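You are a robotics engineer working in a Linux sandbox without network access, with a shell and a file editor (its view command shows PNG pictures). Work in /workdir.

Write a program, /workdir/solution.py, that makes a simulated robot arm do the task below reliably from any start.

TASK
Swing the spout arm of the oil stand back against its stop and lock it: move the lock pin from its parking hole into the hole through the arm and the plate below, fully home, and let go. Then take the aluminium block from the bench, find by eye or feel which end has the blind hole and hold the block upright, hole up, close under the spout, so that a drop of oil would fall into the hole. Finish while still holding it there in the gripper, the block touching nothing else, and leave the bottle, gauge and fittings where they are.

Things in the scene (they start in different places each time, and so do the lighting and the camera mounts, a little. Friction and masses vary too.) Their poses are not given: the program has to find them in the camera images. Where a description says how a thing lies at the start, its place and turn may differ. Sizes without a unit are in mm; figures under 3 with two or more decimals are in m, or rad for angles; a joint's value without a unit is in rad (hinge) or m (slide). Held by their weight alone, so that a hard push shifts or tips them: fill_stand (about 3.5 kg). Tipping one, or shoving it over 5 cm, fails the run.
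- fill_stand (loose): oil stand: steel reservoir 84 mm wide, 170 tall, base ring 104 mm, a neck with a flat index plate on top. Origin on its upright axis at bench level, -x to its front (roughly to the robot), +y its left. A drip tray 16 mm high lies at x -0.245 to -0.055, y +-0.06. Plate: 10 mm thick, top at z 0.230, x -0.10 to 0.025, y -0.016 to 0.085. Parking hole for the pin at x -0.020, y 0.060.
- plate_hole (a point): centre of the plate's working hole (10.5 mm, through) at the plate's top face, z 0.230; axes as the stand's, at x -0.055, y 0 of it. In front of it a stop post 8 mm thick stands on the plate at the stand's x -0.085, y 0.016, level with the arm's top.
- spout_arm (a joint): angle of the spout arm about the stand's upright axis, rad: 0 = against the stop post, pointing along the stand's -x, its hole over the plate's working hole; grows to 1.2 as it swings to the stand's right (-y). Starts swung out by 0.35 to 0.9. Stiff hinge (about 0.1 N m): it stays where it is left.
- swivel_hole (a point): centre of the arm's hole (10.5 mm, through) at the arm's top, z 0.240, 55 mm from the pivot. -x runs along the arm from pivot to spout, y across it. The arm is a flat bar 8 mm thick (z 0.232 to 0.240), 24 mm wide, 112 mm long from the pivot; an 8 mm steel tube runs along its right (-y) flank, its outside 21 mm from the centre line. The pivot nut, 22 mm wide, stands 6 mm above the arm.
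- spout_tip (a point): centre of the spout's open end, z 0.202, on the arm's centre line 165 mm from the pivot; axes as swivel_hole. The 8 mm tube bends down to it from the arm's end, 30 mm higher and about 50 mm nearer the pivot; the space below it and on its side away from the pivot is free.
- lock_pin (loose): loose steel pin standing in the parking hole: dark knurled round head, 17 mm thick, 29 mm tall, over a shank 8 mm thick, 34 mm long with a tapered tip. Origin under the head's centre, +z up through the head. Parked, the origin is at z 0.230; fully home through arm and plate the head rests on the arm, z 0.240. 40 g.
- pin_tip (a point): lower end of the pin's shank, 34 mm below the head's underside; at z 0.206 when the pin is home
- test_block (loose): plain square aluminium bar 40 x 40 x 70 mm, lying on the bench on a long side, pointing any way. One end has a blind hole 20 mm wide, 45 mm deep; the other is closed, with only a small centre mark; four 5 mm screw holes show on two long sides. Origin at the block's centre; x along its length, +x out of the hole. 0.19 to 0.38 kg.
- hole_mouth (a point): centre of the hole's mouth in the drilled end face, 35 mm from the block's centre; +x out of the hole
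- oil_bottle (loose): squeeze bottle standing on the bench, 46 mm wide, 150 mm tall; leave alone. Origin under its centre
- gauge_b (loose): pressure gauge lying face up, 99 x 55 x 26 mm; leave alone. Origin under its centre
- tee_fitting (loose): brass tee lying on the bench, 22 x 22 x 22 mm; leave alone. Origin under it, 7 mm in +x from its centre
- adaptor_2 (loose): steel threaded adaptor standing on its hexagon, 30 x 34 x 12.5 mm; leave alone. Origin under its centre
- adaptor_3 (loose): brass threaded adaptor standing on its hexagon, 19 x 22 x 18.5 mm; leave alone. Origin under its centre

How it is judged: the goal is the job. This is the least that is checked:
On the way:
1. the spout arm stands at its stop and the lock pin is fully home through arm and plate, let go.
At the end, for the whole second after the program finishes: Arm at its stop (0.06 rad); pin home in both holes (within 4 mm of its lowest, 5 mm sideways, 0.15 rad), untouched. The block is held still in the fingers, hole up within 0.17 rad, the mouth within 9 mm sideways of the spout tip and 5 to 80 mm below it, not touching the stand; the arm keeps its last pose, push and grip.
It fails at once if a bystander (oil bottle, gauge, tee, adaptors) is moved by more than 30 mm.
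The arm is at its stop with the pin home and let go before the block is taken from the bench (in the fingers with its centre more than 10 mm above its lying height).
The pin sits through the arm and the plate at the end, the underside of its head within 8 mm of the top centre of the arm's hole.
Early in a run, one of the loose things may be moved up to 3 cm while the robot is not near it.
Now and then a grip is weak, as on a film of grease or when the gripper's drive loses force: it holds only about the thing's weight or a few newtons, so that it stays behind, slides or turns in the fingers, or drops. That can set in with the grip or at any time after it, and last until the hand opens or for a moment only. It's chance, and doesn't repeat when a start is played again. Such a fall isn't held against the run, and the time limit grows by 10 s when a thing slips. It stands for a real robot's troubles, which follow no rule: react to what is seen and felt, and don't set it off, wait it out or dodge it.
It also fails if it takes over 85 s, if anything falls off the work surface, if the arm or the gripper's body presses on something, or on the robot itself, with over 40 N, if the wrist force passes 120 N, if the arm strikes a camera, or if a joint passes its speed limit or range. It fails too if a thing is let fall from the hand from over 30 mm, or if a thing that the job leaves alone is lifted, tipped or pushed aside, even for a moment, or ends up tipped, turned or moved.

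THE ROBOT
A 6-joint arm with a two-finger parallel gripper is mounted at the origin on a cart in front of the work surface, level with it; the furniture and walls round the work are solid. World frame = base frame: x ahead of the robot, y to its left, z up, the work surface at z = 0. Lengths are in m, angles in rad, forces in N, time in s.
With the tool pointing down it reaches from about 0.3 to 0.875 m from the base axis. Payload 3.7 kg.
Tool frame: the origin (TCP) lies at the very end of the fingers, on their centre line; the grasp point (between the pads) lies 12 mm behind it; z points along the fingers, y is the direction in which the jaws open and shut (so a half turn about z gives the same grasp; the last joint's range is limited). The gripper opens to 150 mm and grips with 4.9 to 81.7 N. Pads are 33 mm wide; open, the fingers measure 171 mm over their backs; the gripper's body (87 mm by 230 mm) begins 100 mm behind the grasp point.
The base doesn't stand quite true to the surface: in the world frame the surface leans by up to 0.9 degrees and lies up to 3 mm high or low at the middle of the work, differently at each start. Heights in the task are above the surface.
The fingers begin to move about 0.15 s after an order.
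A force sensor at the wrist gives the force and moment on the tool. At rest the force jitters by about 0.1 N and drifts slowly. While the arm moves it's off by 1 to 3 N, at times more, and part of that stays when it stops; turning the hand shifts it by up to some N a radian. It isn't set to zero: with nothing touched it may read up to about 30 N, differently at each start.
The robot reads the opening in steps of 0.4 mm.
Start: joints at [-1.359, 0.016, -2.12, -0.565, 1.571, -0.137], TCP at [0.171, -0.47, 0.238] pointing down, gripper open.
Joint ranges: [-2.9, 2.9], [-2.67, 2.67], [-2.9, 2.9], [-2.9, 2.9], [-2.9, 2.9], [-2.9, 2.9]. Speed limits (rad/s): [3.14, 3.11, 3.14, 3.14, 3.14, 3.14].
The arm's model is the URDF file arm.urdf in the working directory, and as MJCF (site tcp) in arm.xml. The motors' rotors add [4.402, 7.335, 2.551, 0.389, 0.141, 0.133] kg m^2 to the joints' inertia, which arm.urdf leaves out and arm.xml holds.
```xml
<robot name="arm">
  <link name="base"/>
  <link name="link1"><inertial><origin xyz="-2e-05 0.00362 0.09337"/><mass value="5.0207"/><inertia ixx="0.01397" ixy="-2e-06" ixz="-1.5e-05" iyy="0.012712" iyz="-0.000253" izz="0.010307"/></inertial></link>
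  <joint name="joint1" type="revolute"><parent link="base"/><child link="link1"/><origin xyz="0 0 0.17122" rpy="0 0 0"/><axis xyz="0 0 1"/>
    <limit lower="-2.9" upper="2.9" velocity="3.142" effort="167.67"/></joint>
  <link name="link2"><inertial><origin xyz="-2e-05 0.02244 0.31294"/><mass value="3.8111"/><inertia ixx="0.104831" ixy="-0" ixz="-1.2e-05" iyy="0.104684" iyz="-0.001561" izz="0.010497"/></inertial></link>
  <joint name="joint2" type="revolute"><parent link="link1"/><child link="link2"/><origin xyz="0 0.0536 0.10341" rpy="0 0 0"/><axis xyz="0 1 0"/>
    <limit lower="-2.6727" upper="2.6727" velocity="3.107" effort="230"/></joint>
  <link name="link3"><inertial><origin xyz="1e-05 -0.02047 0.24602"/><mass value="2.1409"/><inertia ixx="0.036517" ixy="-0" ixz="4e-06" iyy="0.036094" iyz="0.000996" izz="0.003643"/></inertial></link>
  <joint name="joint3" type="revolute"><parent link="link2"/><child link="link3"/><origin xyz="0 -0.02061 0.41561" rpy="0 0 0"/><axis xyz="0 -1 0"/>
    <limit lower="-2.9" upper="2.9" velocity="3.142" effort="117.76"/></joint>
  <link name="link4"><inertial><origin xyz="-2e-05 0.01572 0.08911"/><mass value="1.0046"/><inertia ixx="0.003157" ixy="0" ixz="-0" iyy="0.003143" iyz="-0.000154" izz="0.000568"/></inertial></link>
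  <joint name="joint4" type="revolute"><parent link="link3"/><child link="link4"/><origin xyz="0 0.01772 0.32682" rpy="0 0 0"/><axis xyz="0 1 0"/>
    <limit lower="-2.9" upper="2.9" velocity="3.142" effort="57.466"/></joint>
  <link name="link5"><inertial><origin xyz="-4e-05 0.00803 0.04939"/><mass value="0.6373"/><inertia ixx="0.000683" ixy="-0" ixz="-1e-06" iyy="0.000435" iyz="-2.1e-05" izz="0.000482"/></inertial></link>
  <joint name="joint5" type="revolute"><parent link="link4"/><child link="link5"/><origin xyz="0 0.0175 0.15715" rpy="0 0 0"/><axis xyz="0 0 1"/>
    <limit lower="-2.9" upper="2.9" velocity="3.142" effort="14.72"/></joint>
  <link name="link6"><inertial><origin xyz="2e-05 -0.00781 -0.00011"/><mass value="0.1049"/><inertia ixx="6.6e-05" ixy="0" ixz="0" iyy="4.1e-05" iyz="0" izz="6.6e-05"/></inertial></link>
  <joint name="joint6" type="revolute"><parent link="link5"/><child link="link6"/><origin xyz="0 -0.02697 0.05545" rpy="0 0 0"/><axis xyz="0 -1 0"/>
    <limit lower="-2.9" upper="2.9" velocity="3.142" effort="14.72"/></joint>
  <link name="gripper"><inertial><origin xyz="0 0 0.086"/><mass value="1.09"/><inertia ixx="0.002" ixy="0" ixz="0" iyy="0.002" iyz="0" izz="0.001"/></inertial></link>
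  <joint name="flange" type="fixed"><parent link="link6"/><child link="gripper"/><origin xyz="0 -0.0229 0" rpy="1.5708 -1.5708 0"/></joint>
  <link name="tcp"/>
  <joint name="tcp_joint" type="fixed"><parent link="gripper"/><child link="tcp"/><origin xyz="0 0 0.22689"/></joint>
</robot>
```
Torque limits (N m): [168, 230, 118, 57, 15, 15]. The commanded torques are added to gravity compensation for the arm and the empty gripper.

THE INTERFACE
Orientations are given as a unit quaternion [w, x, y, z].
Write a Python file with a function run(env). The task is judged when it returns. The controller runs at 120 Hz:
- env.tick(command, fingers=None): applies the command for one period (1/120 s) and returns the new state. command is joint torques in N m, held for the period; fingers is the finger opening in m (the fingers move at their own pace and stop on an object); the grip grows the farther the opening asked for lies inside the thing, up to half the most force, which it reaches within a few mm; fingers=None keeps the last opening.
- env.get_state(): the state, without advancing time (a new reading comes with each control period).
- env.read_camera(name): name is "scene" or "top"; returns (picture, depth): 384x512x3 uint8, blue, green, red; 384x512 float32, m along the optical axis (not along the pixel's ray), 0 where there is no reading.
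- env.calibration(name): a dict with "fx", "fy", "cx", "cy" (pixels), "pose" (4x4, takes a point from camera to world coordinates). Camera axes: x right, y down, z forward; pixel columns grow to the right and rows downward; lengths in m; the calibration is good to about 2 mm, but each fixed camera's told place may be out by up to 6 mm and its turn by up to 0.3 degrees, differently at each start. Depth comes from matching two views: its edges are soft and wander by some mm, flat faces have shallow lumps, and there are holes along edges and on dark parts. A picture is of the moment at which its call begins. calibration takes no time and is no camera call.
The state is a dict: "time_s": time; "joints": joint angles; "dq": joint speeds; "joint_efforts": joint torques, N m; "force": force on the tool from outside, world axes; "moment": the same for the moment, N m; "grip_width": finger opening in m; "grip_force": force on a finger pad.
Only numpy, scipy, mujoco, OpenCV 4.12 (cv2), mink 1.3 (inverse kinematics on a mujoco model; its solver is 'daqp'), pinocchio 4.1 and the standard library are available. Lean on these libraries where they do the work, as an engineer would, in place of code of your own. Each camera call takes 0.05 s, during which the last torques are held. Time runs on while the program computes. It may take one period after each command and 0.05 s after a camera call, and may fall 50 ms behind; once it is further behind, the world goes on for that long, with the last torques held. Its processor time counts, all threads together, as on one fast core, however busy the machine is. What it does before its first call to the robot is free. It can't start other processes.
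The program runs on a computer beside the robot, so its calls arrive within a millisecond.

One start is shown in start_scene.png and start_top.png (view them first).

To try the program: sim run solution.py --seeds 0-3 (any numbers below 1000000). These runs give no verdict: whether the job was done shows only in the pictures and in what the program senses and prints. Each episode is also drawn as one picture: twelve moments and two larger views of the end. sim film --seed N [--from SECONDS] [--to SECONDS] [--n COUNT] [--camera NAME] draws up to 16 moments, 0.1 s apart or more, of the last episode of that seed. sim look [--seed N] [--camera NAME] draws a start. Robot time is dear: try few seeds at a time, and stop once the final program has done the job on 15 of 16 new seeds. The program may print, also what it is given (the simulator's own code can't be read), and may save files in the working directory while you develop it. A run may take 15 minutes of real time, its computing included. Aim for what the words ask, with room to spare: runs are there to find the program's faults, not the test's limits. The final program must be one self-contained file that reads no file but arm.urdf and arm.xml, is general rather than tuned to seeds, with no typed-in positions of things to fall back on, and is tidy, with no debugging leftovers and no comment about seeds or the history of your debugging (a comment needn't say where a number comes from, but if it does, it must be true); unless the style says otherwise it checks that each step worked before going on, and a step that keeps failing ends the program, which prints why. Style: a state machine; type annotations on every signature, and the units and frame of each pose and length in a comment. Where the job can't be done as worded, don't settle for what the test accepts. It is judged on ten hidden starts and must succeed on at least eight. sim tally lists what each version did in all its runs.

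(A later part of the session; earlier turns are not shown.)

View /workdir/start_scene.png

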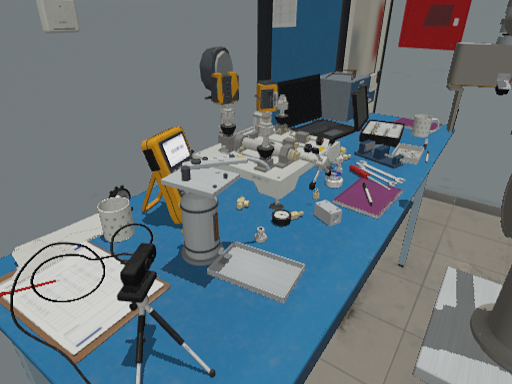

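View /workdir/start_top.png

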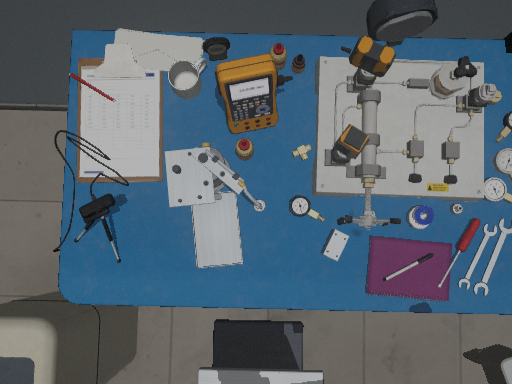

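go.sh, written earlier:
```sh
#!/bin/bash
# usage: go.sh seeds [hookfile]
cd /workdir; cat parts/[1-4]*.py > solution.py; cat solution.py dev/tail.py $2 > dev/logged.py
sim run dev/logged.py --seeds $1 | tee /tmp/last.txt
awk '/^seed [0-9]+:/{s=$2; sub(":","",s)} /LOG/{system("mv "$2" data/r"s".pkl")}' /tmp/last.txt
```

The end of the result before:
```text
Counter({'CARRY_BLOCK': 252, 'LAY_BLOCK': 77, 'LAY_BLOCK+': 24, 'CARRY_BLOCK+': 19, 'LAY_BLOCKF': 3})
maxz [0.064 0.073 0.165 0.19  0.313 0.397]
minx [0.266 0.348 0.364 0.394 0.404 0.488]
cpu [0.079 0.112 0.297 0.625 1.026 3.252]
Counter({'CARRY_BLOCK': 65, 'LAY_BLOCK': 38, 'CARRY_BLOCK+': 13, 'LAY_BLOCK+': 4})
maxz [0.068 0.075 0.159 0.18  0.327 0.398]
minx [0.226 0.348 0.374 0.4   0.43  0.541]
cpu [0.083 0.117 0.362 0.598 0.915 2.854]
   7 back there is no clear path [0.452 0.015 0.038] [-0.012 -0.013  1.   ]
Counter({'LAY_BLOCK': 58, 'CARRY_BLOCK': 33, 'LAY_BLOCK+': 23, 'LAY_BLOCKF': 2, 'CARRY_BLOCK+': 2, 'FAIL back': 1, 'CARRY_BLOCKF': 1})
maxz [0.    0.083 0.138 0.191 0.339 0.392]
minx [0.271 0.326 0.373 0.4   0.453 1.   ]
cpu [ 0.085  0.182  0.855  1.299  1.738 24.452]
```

```bash
cd /workdir; PYTHONPATH=dev python - <<'E'
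from ed import *
sub(3,'''        for _ in range(2500):
            self.robot.keep_control()
''','''        deadline, ceiling = time.process_time() + 5.0, 0.14  # s; m, world
        while time.process_time() < deadline:
            self.robot.keep_control()
            ceiling = min(0.42, ceiling + 0.0006)
''')
sub(3,"(0.5, 0.3, 0.4))  # m, world","(0.52, 0.3, ceiling))")
sub(3,"        return [ways[k] for k in np.argsort([np.linalg.norm(way.ready - start) for way in ways])]\n",'''
        def effort(way: Grasp) -> float:
            """Joint travel (rad), with more added for each blocked part of the direct path."""
            blocked = sum(self.clearance(joints, grip_width(block), block) < 0.008
                          for joints in np.linspace(start, way.ready, 10))
            return np.linalg.norm(way.ready - start) + 0.4 * blocked

        return sorted(ways, key=effort)
''')
sub(3,"if len(ways) == 8","if len(ways) == 16")
sub(3,"those nearest to the joint angles `start` (rad) come first","the easiest from the joint angles `start` (rad) come first")
E
mkhook(){ cat > dev/hook.py <<E
def HOOK(cur,log,f):
    t=log[-1][0] if log else 0
    if 'fired' not in cur and cur.get('state')=='$1' and t-cur['t0']>$2: cur['fired']=t; print('   TEST: fingers forced open at',round(t,2))
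    return f+$4 if 'fired' in cur and t-cur['fired']<$3 else f
E
}
declare -f mkhook > dev/mkhook.sh
mkhook carry_block 1.9 0.3 0.018; dev/go.sh 11 dev/hook.py
mkhook present_block 0.4 0.3 0.018; dev/go.sh 9 dev/hook.py
mkhook insert_pin 0.25 0.3 0.018; dev/go.sh 8 dev/hook.py
```

```text
seed 11: ran (55.14 s, 2.6 s of it while the program computed)
  peaks (forces smoothed over 0.04 s; joint_speed as a share of its limit): {'wrist_N': 5.32, 'joint_speed': 0.66}
  printed:
      0.0 s  CALIBRATE
      2.7 s  SURVEY
      3.4 s  SWING_ARM
     10.5 s  SURVEY
     12.7 s  PULL_PIN
     18.1 s  INSERT_PIN
     22.2 s  SURVEY
     24.6 s  PICK_BLOCK
     30.7 s  CARRY_BLOCK
       TEST: fingers forced open at 32.62
             failed: the load slipped out of the fingers
     34.1 s  SURVEY
     36.9 s  PICK_BLOCK
     43.1 s  CARRY_BLOCK
     52.4 s  INSPECT_BLOCK
    held False [-0.0014  0.     -0.0004] 0.0 0.04057048053216903
     52.6 s  PRESENT_BLOCK
    held False [-0.0008  0.      0.0008] 0.0 0.00948363469757619
             mouth 0.7 mm aside of the spout and 23 mm below it, leaning 0.00 rad
     53.7 s  Done: arm locked, block held under the spout.
    LOG data/run_16942.pkl
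seed 11 drawn, picture: /workdir/pics/film_27_11.png
1 run
seed 9: ran (52.68 s, 2.44 s of it while the program computed)
  peaks (forces smoothed over 0.04 s; joint_speed as a share of its limit): {'wrist_N': 3.96, 'joint_speed': 0.65}
  printed:
      0.0 s  CALIBRATE
      2.7 s  SURVEY
      3.4 s  SWING_ARM
      9.0 s  SURVEY
     10.9 s  PULL_PIN
     15.9 s  INSERT_PIN
     20.0 s  SURVEY
     22.0 s  PICK_BLOCK
     27.3 s  CARRY_BLOCK
     31.4 s  INSPECT_BLOCK
    held True [ 0.0006  0.     -0.0003] 0.006 0.04140449149085046
     31.7 s  PRESENT_BLOCK
       TEST: fingers forced open at 32.08
             failed: the grip went weak
     32.4 s  LAY_BLOCK
             failed: the load slipped out of the fingers
     35.4 s  SURVEY
     38.3 s  PICK_BLOCK
             the grip went weak: gripping again
     48.1 s  CARRY_BLOCK
     49.9 s  INSPECT_BLOCK
    held False [-0.0002  0.     -0.0004] 0.0 0.039645270228223325
     50.2 s  PRESENT_BLOCK
    held False [0.0003 0.     0.    ] 0.0 0.027365460773633943
             mouth 0.0 mm aside of the spout and 22 mm below it, leaning 0.00 rad
     51.2 s  Done: arm locked, block held under the spout.
    LOG data/run_18510.pkl
seed 9 drawn, picture: /workdir/pics/film_28_9.png
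1 run
seed 8: ran (34.02 s, 1.64 s of it while the program computed)
  peaks (forces smoothed over 0.04 s; joint_speed as a share of its limit): {'wrist_N': 3.81, 'joint_speed': 0.62}
  printed:
      0.0 s  CALIBRATE
      2.7 s  SURVEY
      3.4 s  SWING_ARM
      9.5 s  SURVEY
     11.6 s  PULL_PIN
             failed: the grip went weak
     16.9 s  SURVEY
     19.2 s  PULL_PIN
     24.4 s  INSERT_PIN
       TEST: fingers forced open at 24.67
     28.9 s  SURVEY
             failed: the pin is in neither hole
     31.0 s  SURVEY
             failed: the pin is in neither hole
     31.5 s  SURVEY
             failed: the pin is in neither hole
     32.1 s  SURVEY
             failed: the pin is in neither hole
    Giving up: SURVEY keeps failing: the pin is in neither hole.
    LOG data/run_58707.pkl
seed 8 drawn, picture: /workdir/pics/film_29_8.png
1 run
```

```bash
cd /workdir; python dev/pl.py 8 14 18; cp $(sim film --seed 9 --from 31.8 --to 51 --n 16 | awk '{print $NF}') /tmp/f.png
```

View /tmp/f.png

View /workdir/pics/film_29_8.png

View /tmp/p.png

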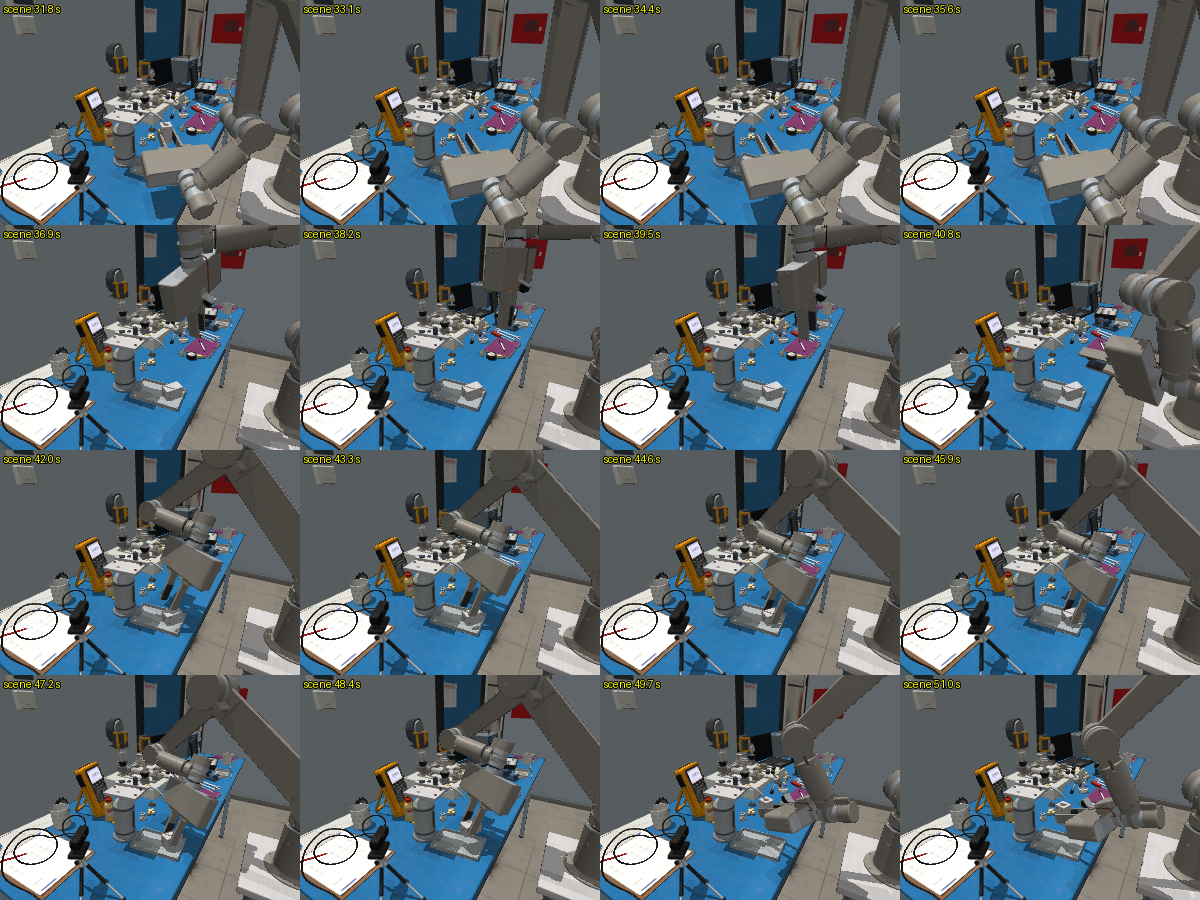

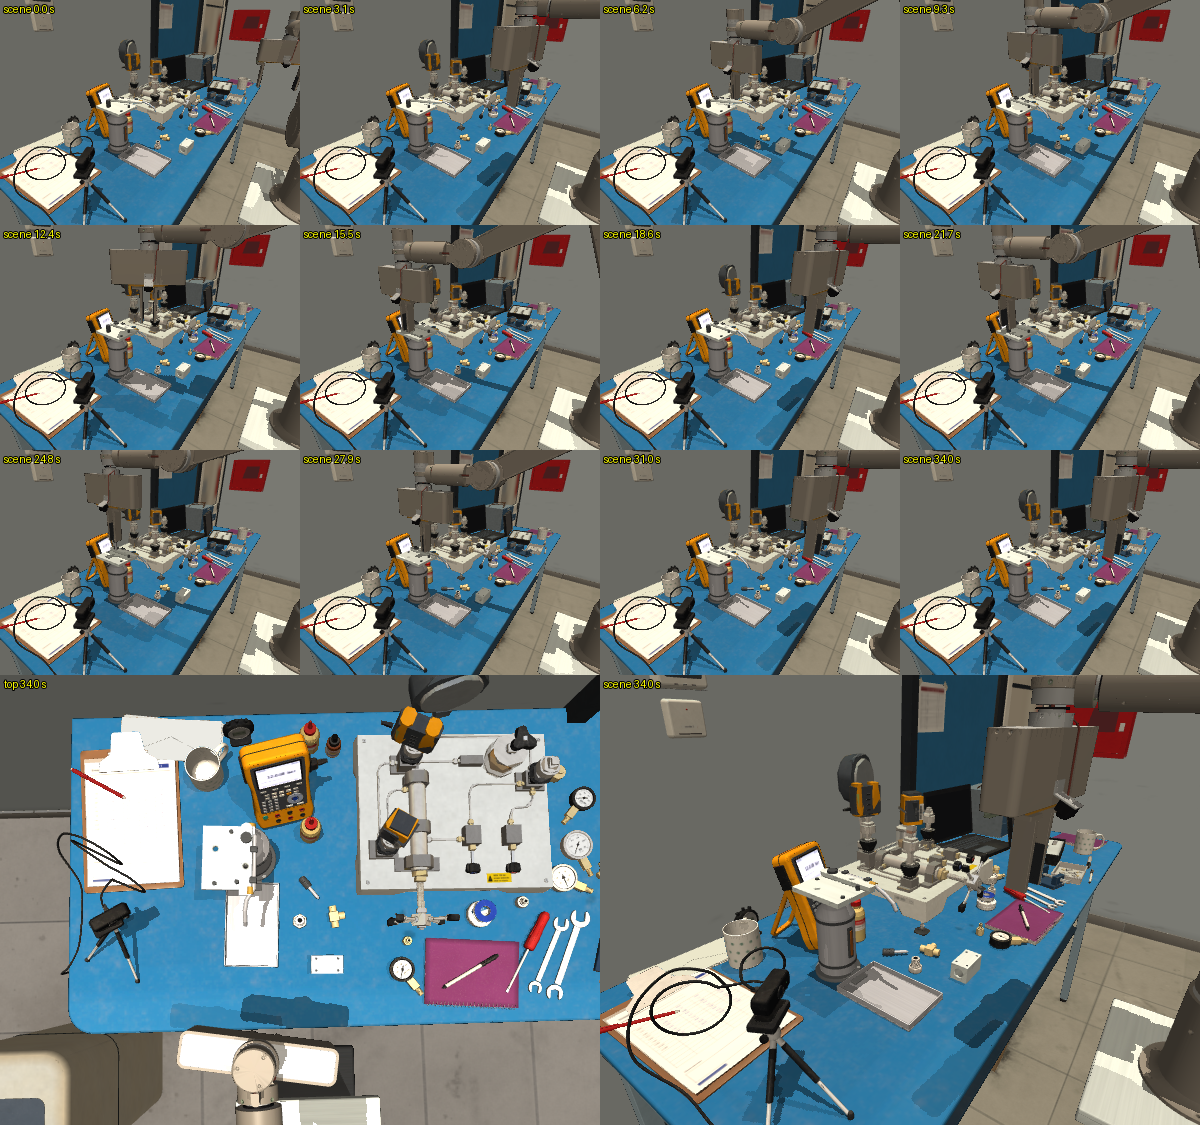

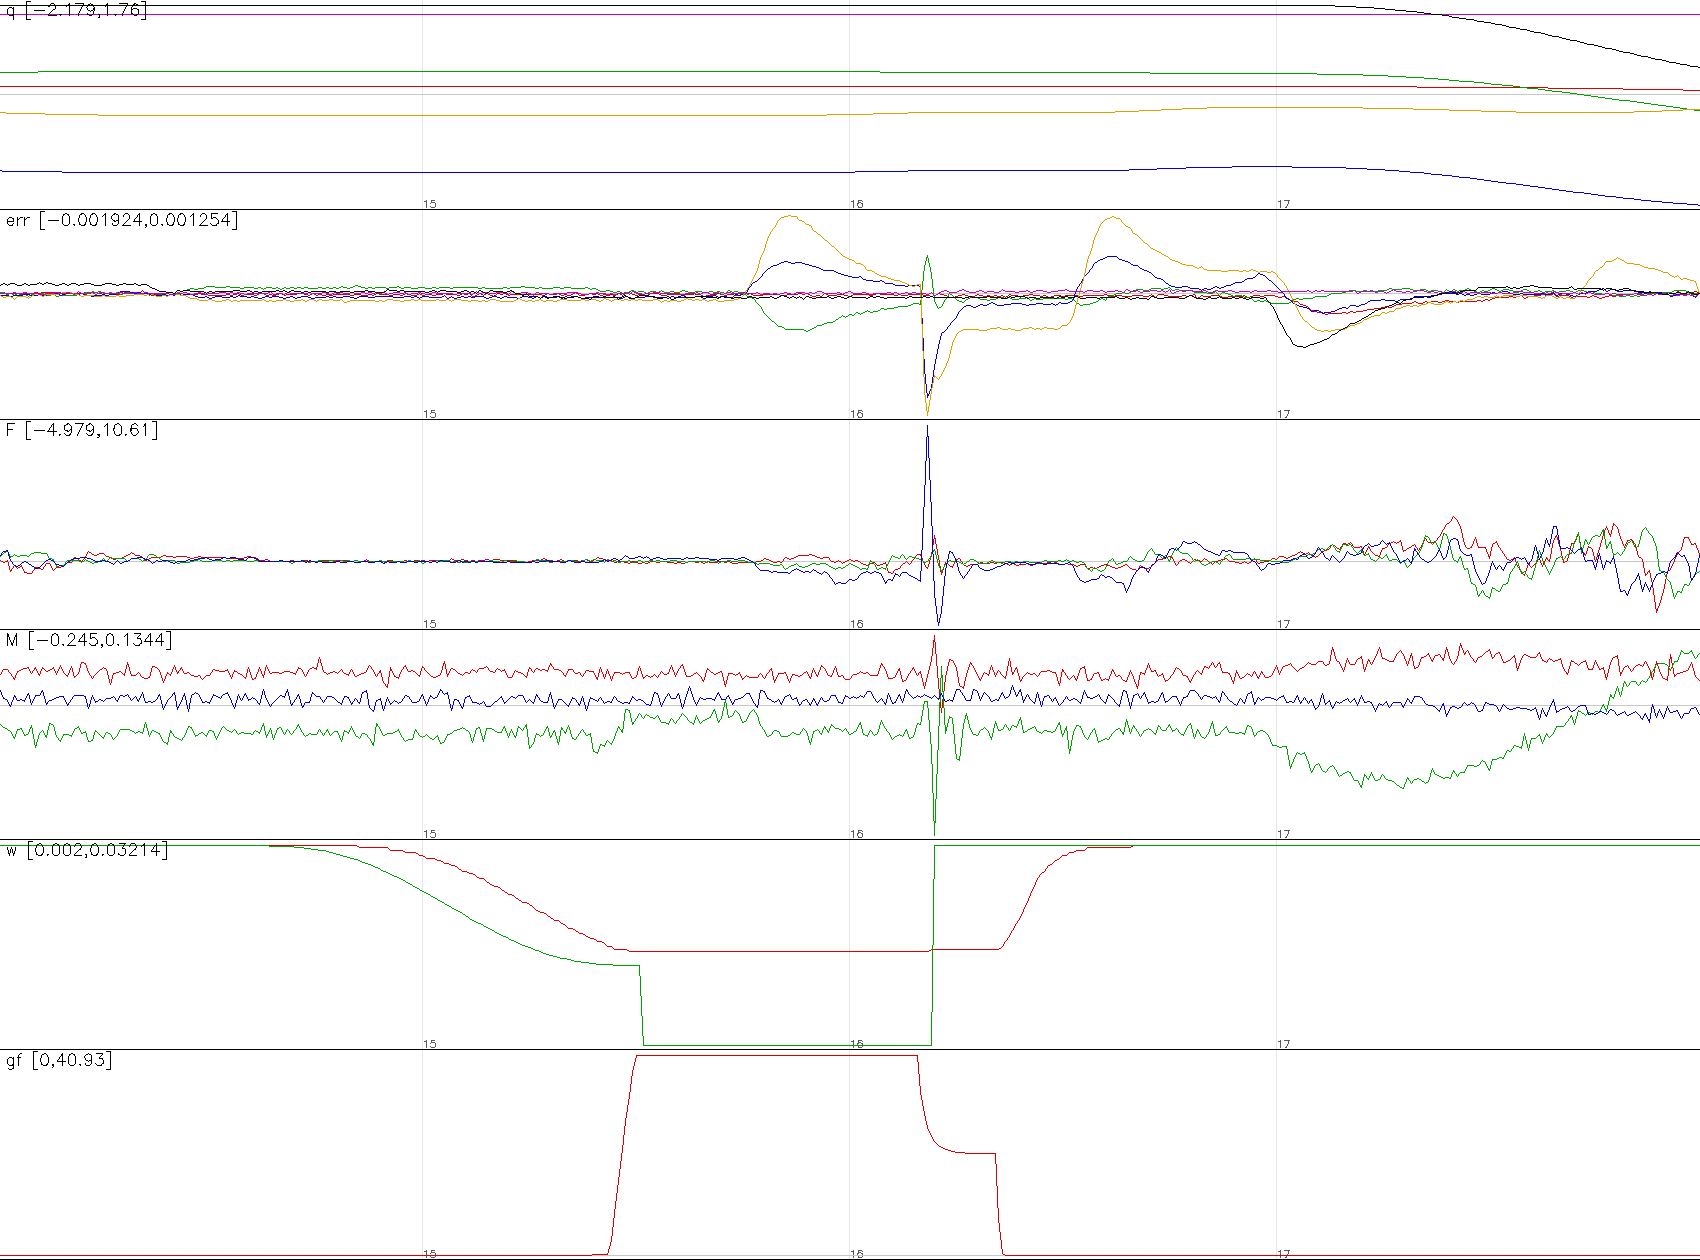

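```bash
cd /workdir; PYTHONPATH=dev python - <<'E'
from ed import *
span(3,"        count = max(1, round(seconds / PERIOD))\n        for step","    def slide(",'''        phase, rate, trouble = 0.0, 1.0, ""
        while phase < 1 and rate > 0:
            felt = self.force - self.zero
            if np.linalg.norm(felt) > limit:
                self.wait(0.1)  # the jolt of stopping shows in the force
                return True
            if wary and (trouble := self.grip_trouble(wary) or trouble):
                rate -= PERIOD / 0.12
            if yielding:
                give[:2] += 0.003 * PERIOD * np.clip(felt - np.clip(felt, -0.7, 0.7), -5, 5)[:2]
            phase += rate * PERIOD / max(seconds, PERIOD)
            joints = self.kinematics.reach(shift(give) @ path(ease(phase)), self.joints)
            if joints is None or np.abs(joints - self.joints).max() > 2.5 * PERIOD:
                raise StepFailed("the move leaves the arm's reach")
            self.track(joints)
        if trouble:
            raise StepFailed(trouble)
        return False

''')
span(2,'    if len(heights) < 12:','def fit_block','''    height = np.percentile(heights, 95) - HEAD_HEIGHT if len(heights) >= 12 else -np.inf
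    return float(height) if height > -0.009 else None


def find_fallen_pin(top: View, before: View, bench: Pose) -> Pose:
    """World pose, x up, of the pin lying on its side: a dark lump that an earlier view lacks."""
    floor = before.points(bench)
    rise = np.clip(np.nan_to_num(before.depth - top.depth), -0.02, 0.02)  # m
    metal = np.percentile(top.green[top.grey()], 90)
    darkness = np.maximum(top.green / metal, 1.6 - 1.6 * top.red / np.maximum(top.blue, 1))
    changed = np.abs(top.red - before.red) + np.abs(top.blue - before.blue) > 20
    labels, count = ndimage.label(ndimage.binary_opening(changed & (darkness < 0.6)))
    bulks = ndimage.sum_labels(rise > 0.006, labels, np.arange(count + 1))[1:]
    if bulks.max(initial=0) < 20:
        raise StepFailed("the pin is lost from view")
    head = (labels == 1 + bulks.argmax()) & np.isfinite(before.depth)
    camera = into(bench, top.pose[:3, 3])
    ray = floor[head].mean(0) - camera
    height = np.percentile(floor[head, 2], 40) + HEAD_WIDTH / 2
    pose = bench @ shift(camera + ray * (height - camera[2]) / ray[2])
    half = np.array([HEAD_HEIGHT, HEAD_WIDTH, 0]) / 2
    edges = np.vstack([straight_edge(half * (out - across), half * (out + across), -out, 12)
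                       for out, across in ((X, Y), (-X, Y), (Y, X), (-Y, X))])
    pose, _ = match_edges(top, np.clip(darkness, 0.45, 0.8), pose, edges, 0.008, 1.6, 10)
    pose, _ = match_edges(top, np.clip(darkness, 0.45, 0.8), pose, edges, 0.0015, 0.16, 5)
    shank = lattice(np.linspace(0.022, 0.042, 10), (-0.002, 0.002), 0)
    if top.sample(rise, apply(pose, shank)).mean() < top.sample(rise, apply(pose, -shank)).mean():
        pose = pose @ turn(np.pi * Z)
    return pose @ shift(half * X) @ turn(-np.pi / 2 * Y)


''')
sub(3,'def joint_path(','''def pin_box(pin: Pose) -> Box:
    """A box round the pin, in the frame in which its pose is given."""
    return Box(pin @ shift((HEAD_HEIGHT - SHANK_LENGTH) / 2 * Z),
               np.array([HEAD_WIDTH, HEAD_WIDTH, HEAD_HEIGHT + SHANK_LENGTH]) / 2)


def joint_path(''')
sub(4,"    INSERT_PIN = auto()\n","    FETCH_PIN = auto()\n    CARRY_PIN = auto()\n    INSERT_PIN = auto()\n")
span(4,"        if state is State.CALIBRATE:","    def view(","""        if state is State.CALIBRATE or self.robot.grips(HEAD_WIDTH):
            return state
        return State.LAY_BLOCK if self.robot.grips(grip_width(self.block)) else State.SURVEY

""")
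span(4,"        parked, home = self.stand","    def swing_arm",'''        parked, home = self.stand @ shift(PARK_HOLE), self.stand @ shift(WORK_HOLE)
        if (height := pin_height(self.scene, home)) is not None:
            self.pin, self.arm_angle = home @ shift(height * Z), 0.0
            return State.PULL_PIN if height > 0.004 else State.PICK_BLOCK
        if self.arm_angle > AT_STOP:
            return State.SWING_ARM
        if pin_height(self.scene, parked) is None:
            return State.FETCH_PIN
        self.pin, self.before_pull = parked, self.top
        return State.PULL_PIN

''')
sub(4,"        self.picked: Grasp","        self.before_pull: View | None = None  # the top view with the pin still parked\n        self.picked: Grasp")
span(4,"    def withdraw","    def under_spout",'''    def withdraw(self) -> None:
        """Raise the hand clear of the stand's top."""
        self.robot.slide(0.048 * Z, 0.2, 30.0)

''')
s=open('parts/4_job.py').read().replace("withdraw(0.05)","withdraw()").replace("withdraw(0.045)","withdraw()"); open('parts/4_job.py','w').write(s)
sub(4,"    def insert_pin",'''    def fetch_pin(self) -> State:
        """Pick up a fallen pin by its head, after feeling for the surface that it lies on."""
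        if self.before_pull is None:
            raise StepFailed("the pin is not seen in its parking hole")
        robot, pin = self.robot, find_fallen_pin(self.top, self.before_pull, self.bench)
        self.map_obstacles(pin_box(pin)._replace(radius=0.006))
        for lean, roll in product((0.15, 0.3, 0.0, 0.45), (0, np.pi)):
            tips = 0.001 + PAD_HALF_WIDTH * np.sin(lean) - HEAD_WIDTH / 2  # m above the pin's axis
            grip = shift((tips, 0, 0.021)) @ turn(-(np.pi / 2 + lean) * Y) @ turn(roll * Z)
            self.pin_in_hand = np.linalg.inv(grip)
            grasp = self.planner.approach(shift(0.006 * Z) @ pin @ grip, self.PIN_OPENING,
                                          pin_box(self.pin_in_hand), flipped=False)
            if grasp and self.pin_posture() is not None:
                break
        else:
            raise StepFailed("there is no room to grasp the fallen pin")
        self.go(grasp.ready, grasp.opening)
        if not robot.slide(robot.way_to(grasp.tool), 0.09, 7.0):
            robot.slide(-0.014 * Z, 0.015, 3.0)
        self.lift(grasp._replace(tool=shift(0.001 * Z) @ robot.tool()), HEAD_WIDTH)
        return State.CARRY_PIN

    def pin_posture(self) -> Array | None:
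        """Joint angles (rad) that hold the pin upright over the arm's hole, free to go down."""
        point, axis = self.pin_in_hand[:3, 3], self.pin_in_hand[:3, 2]
        hover = self.stand @ shift(WORK_HOLE + self.PIN_HOVER * Z)
        for joints in self.planner.uprights(point, axis, hover):
            seated = shift(-self.PIN_HOVER * Z) @ self.kinematics.tool(joints)
            nimble = 0.12 < abs(joints[4]) < 2.7 and abs(joints[5]) < 2.7
            if (nimble and self.planner.hand_clearance(seated, self.PIN_OPENING) > 0.002
                    and self.planner.clearance(joints, HEAD_WIDTH) > Planner.ROOM):
                return joints
        return None

    def carry_pin(self) -> State:
        """Turn the picked-up pin upright and bring it over the arm's hole."""
        self.carry(self.pin_posture(), pin_box(self.pin_in_hand), wary=False)
        return State.INSERT_PIN

    def insert_pin''')
E
cat parts/[1-4]*.py > solution.py
cat > dev/fp.py <<'E'
import sys; sys.path.insert(0,'dev')
from rp import *
from fin import crop,mk
O=[]
for s in sys.argv[1:]:
    j0=replay(s,1); n=len([v for v in pickle.load(open(f'data/r{s}.pkl','rb'))['views'] if v['state']=='survey'])//2
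    for k in range(2,n):
        j=replay(s,k)
        if j.survey() is State.FETCH_PIN: break
    p=find_fallen_pin(j.top,j0.top,j.bench); print(p); P=apply(p,np.vstack([lattice(0,(-.0085,.0085),np.linspace(0,.029,6)),lattice(0,0,np.linspace(0,-.034,6))]))
    O.append(np.vstack([crop(v,cv2.merge([v.blue,v.green,v.red]).astype('u1'),p[:3,3],P,24,9) for v in (j.top,j.scene)]))
cv2.imwrite('/tmp/z.png',np.hstack(O))
E
python dev/fp.py 8
```

View /tmp/z.png

```text
[[ 0.006  0.597  0.802  0.619]
 [ 0.001 -0.802  0.597 -0.016]
 [ 1.    -0.003 -0.006  0.005]
 [ 0.     0.     0.     1.   ]]
```

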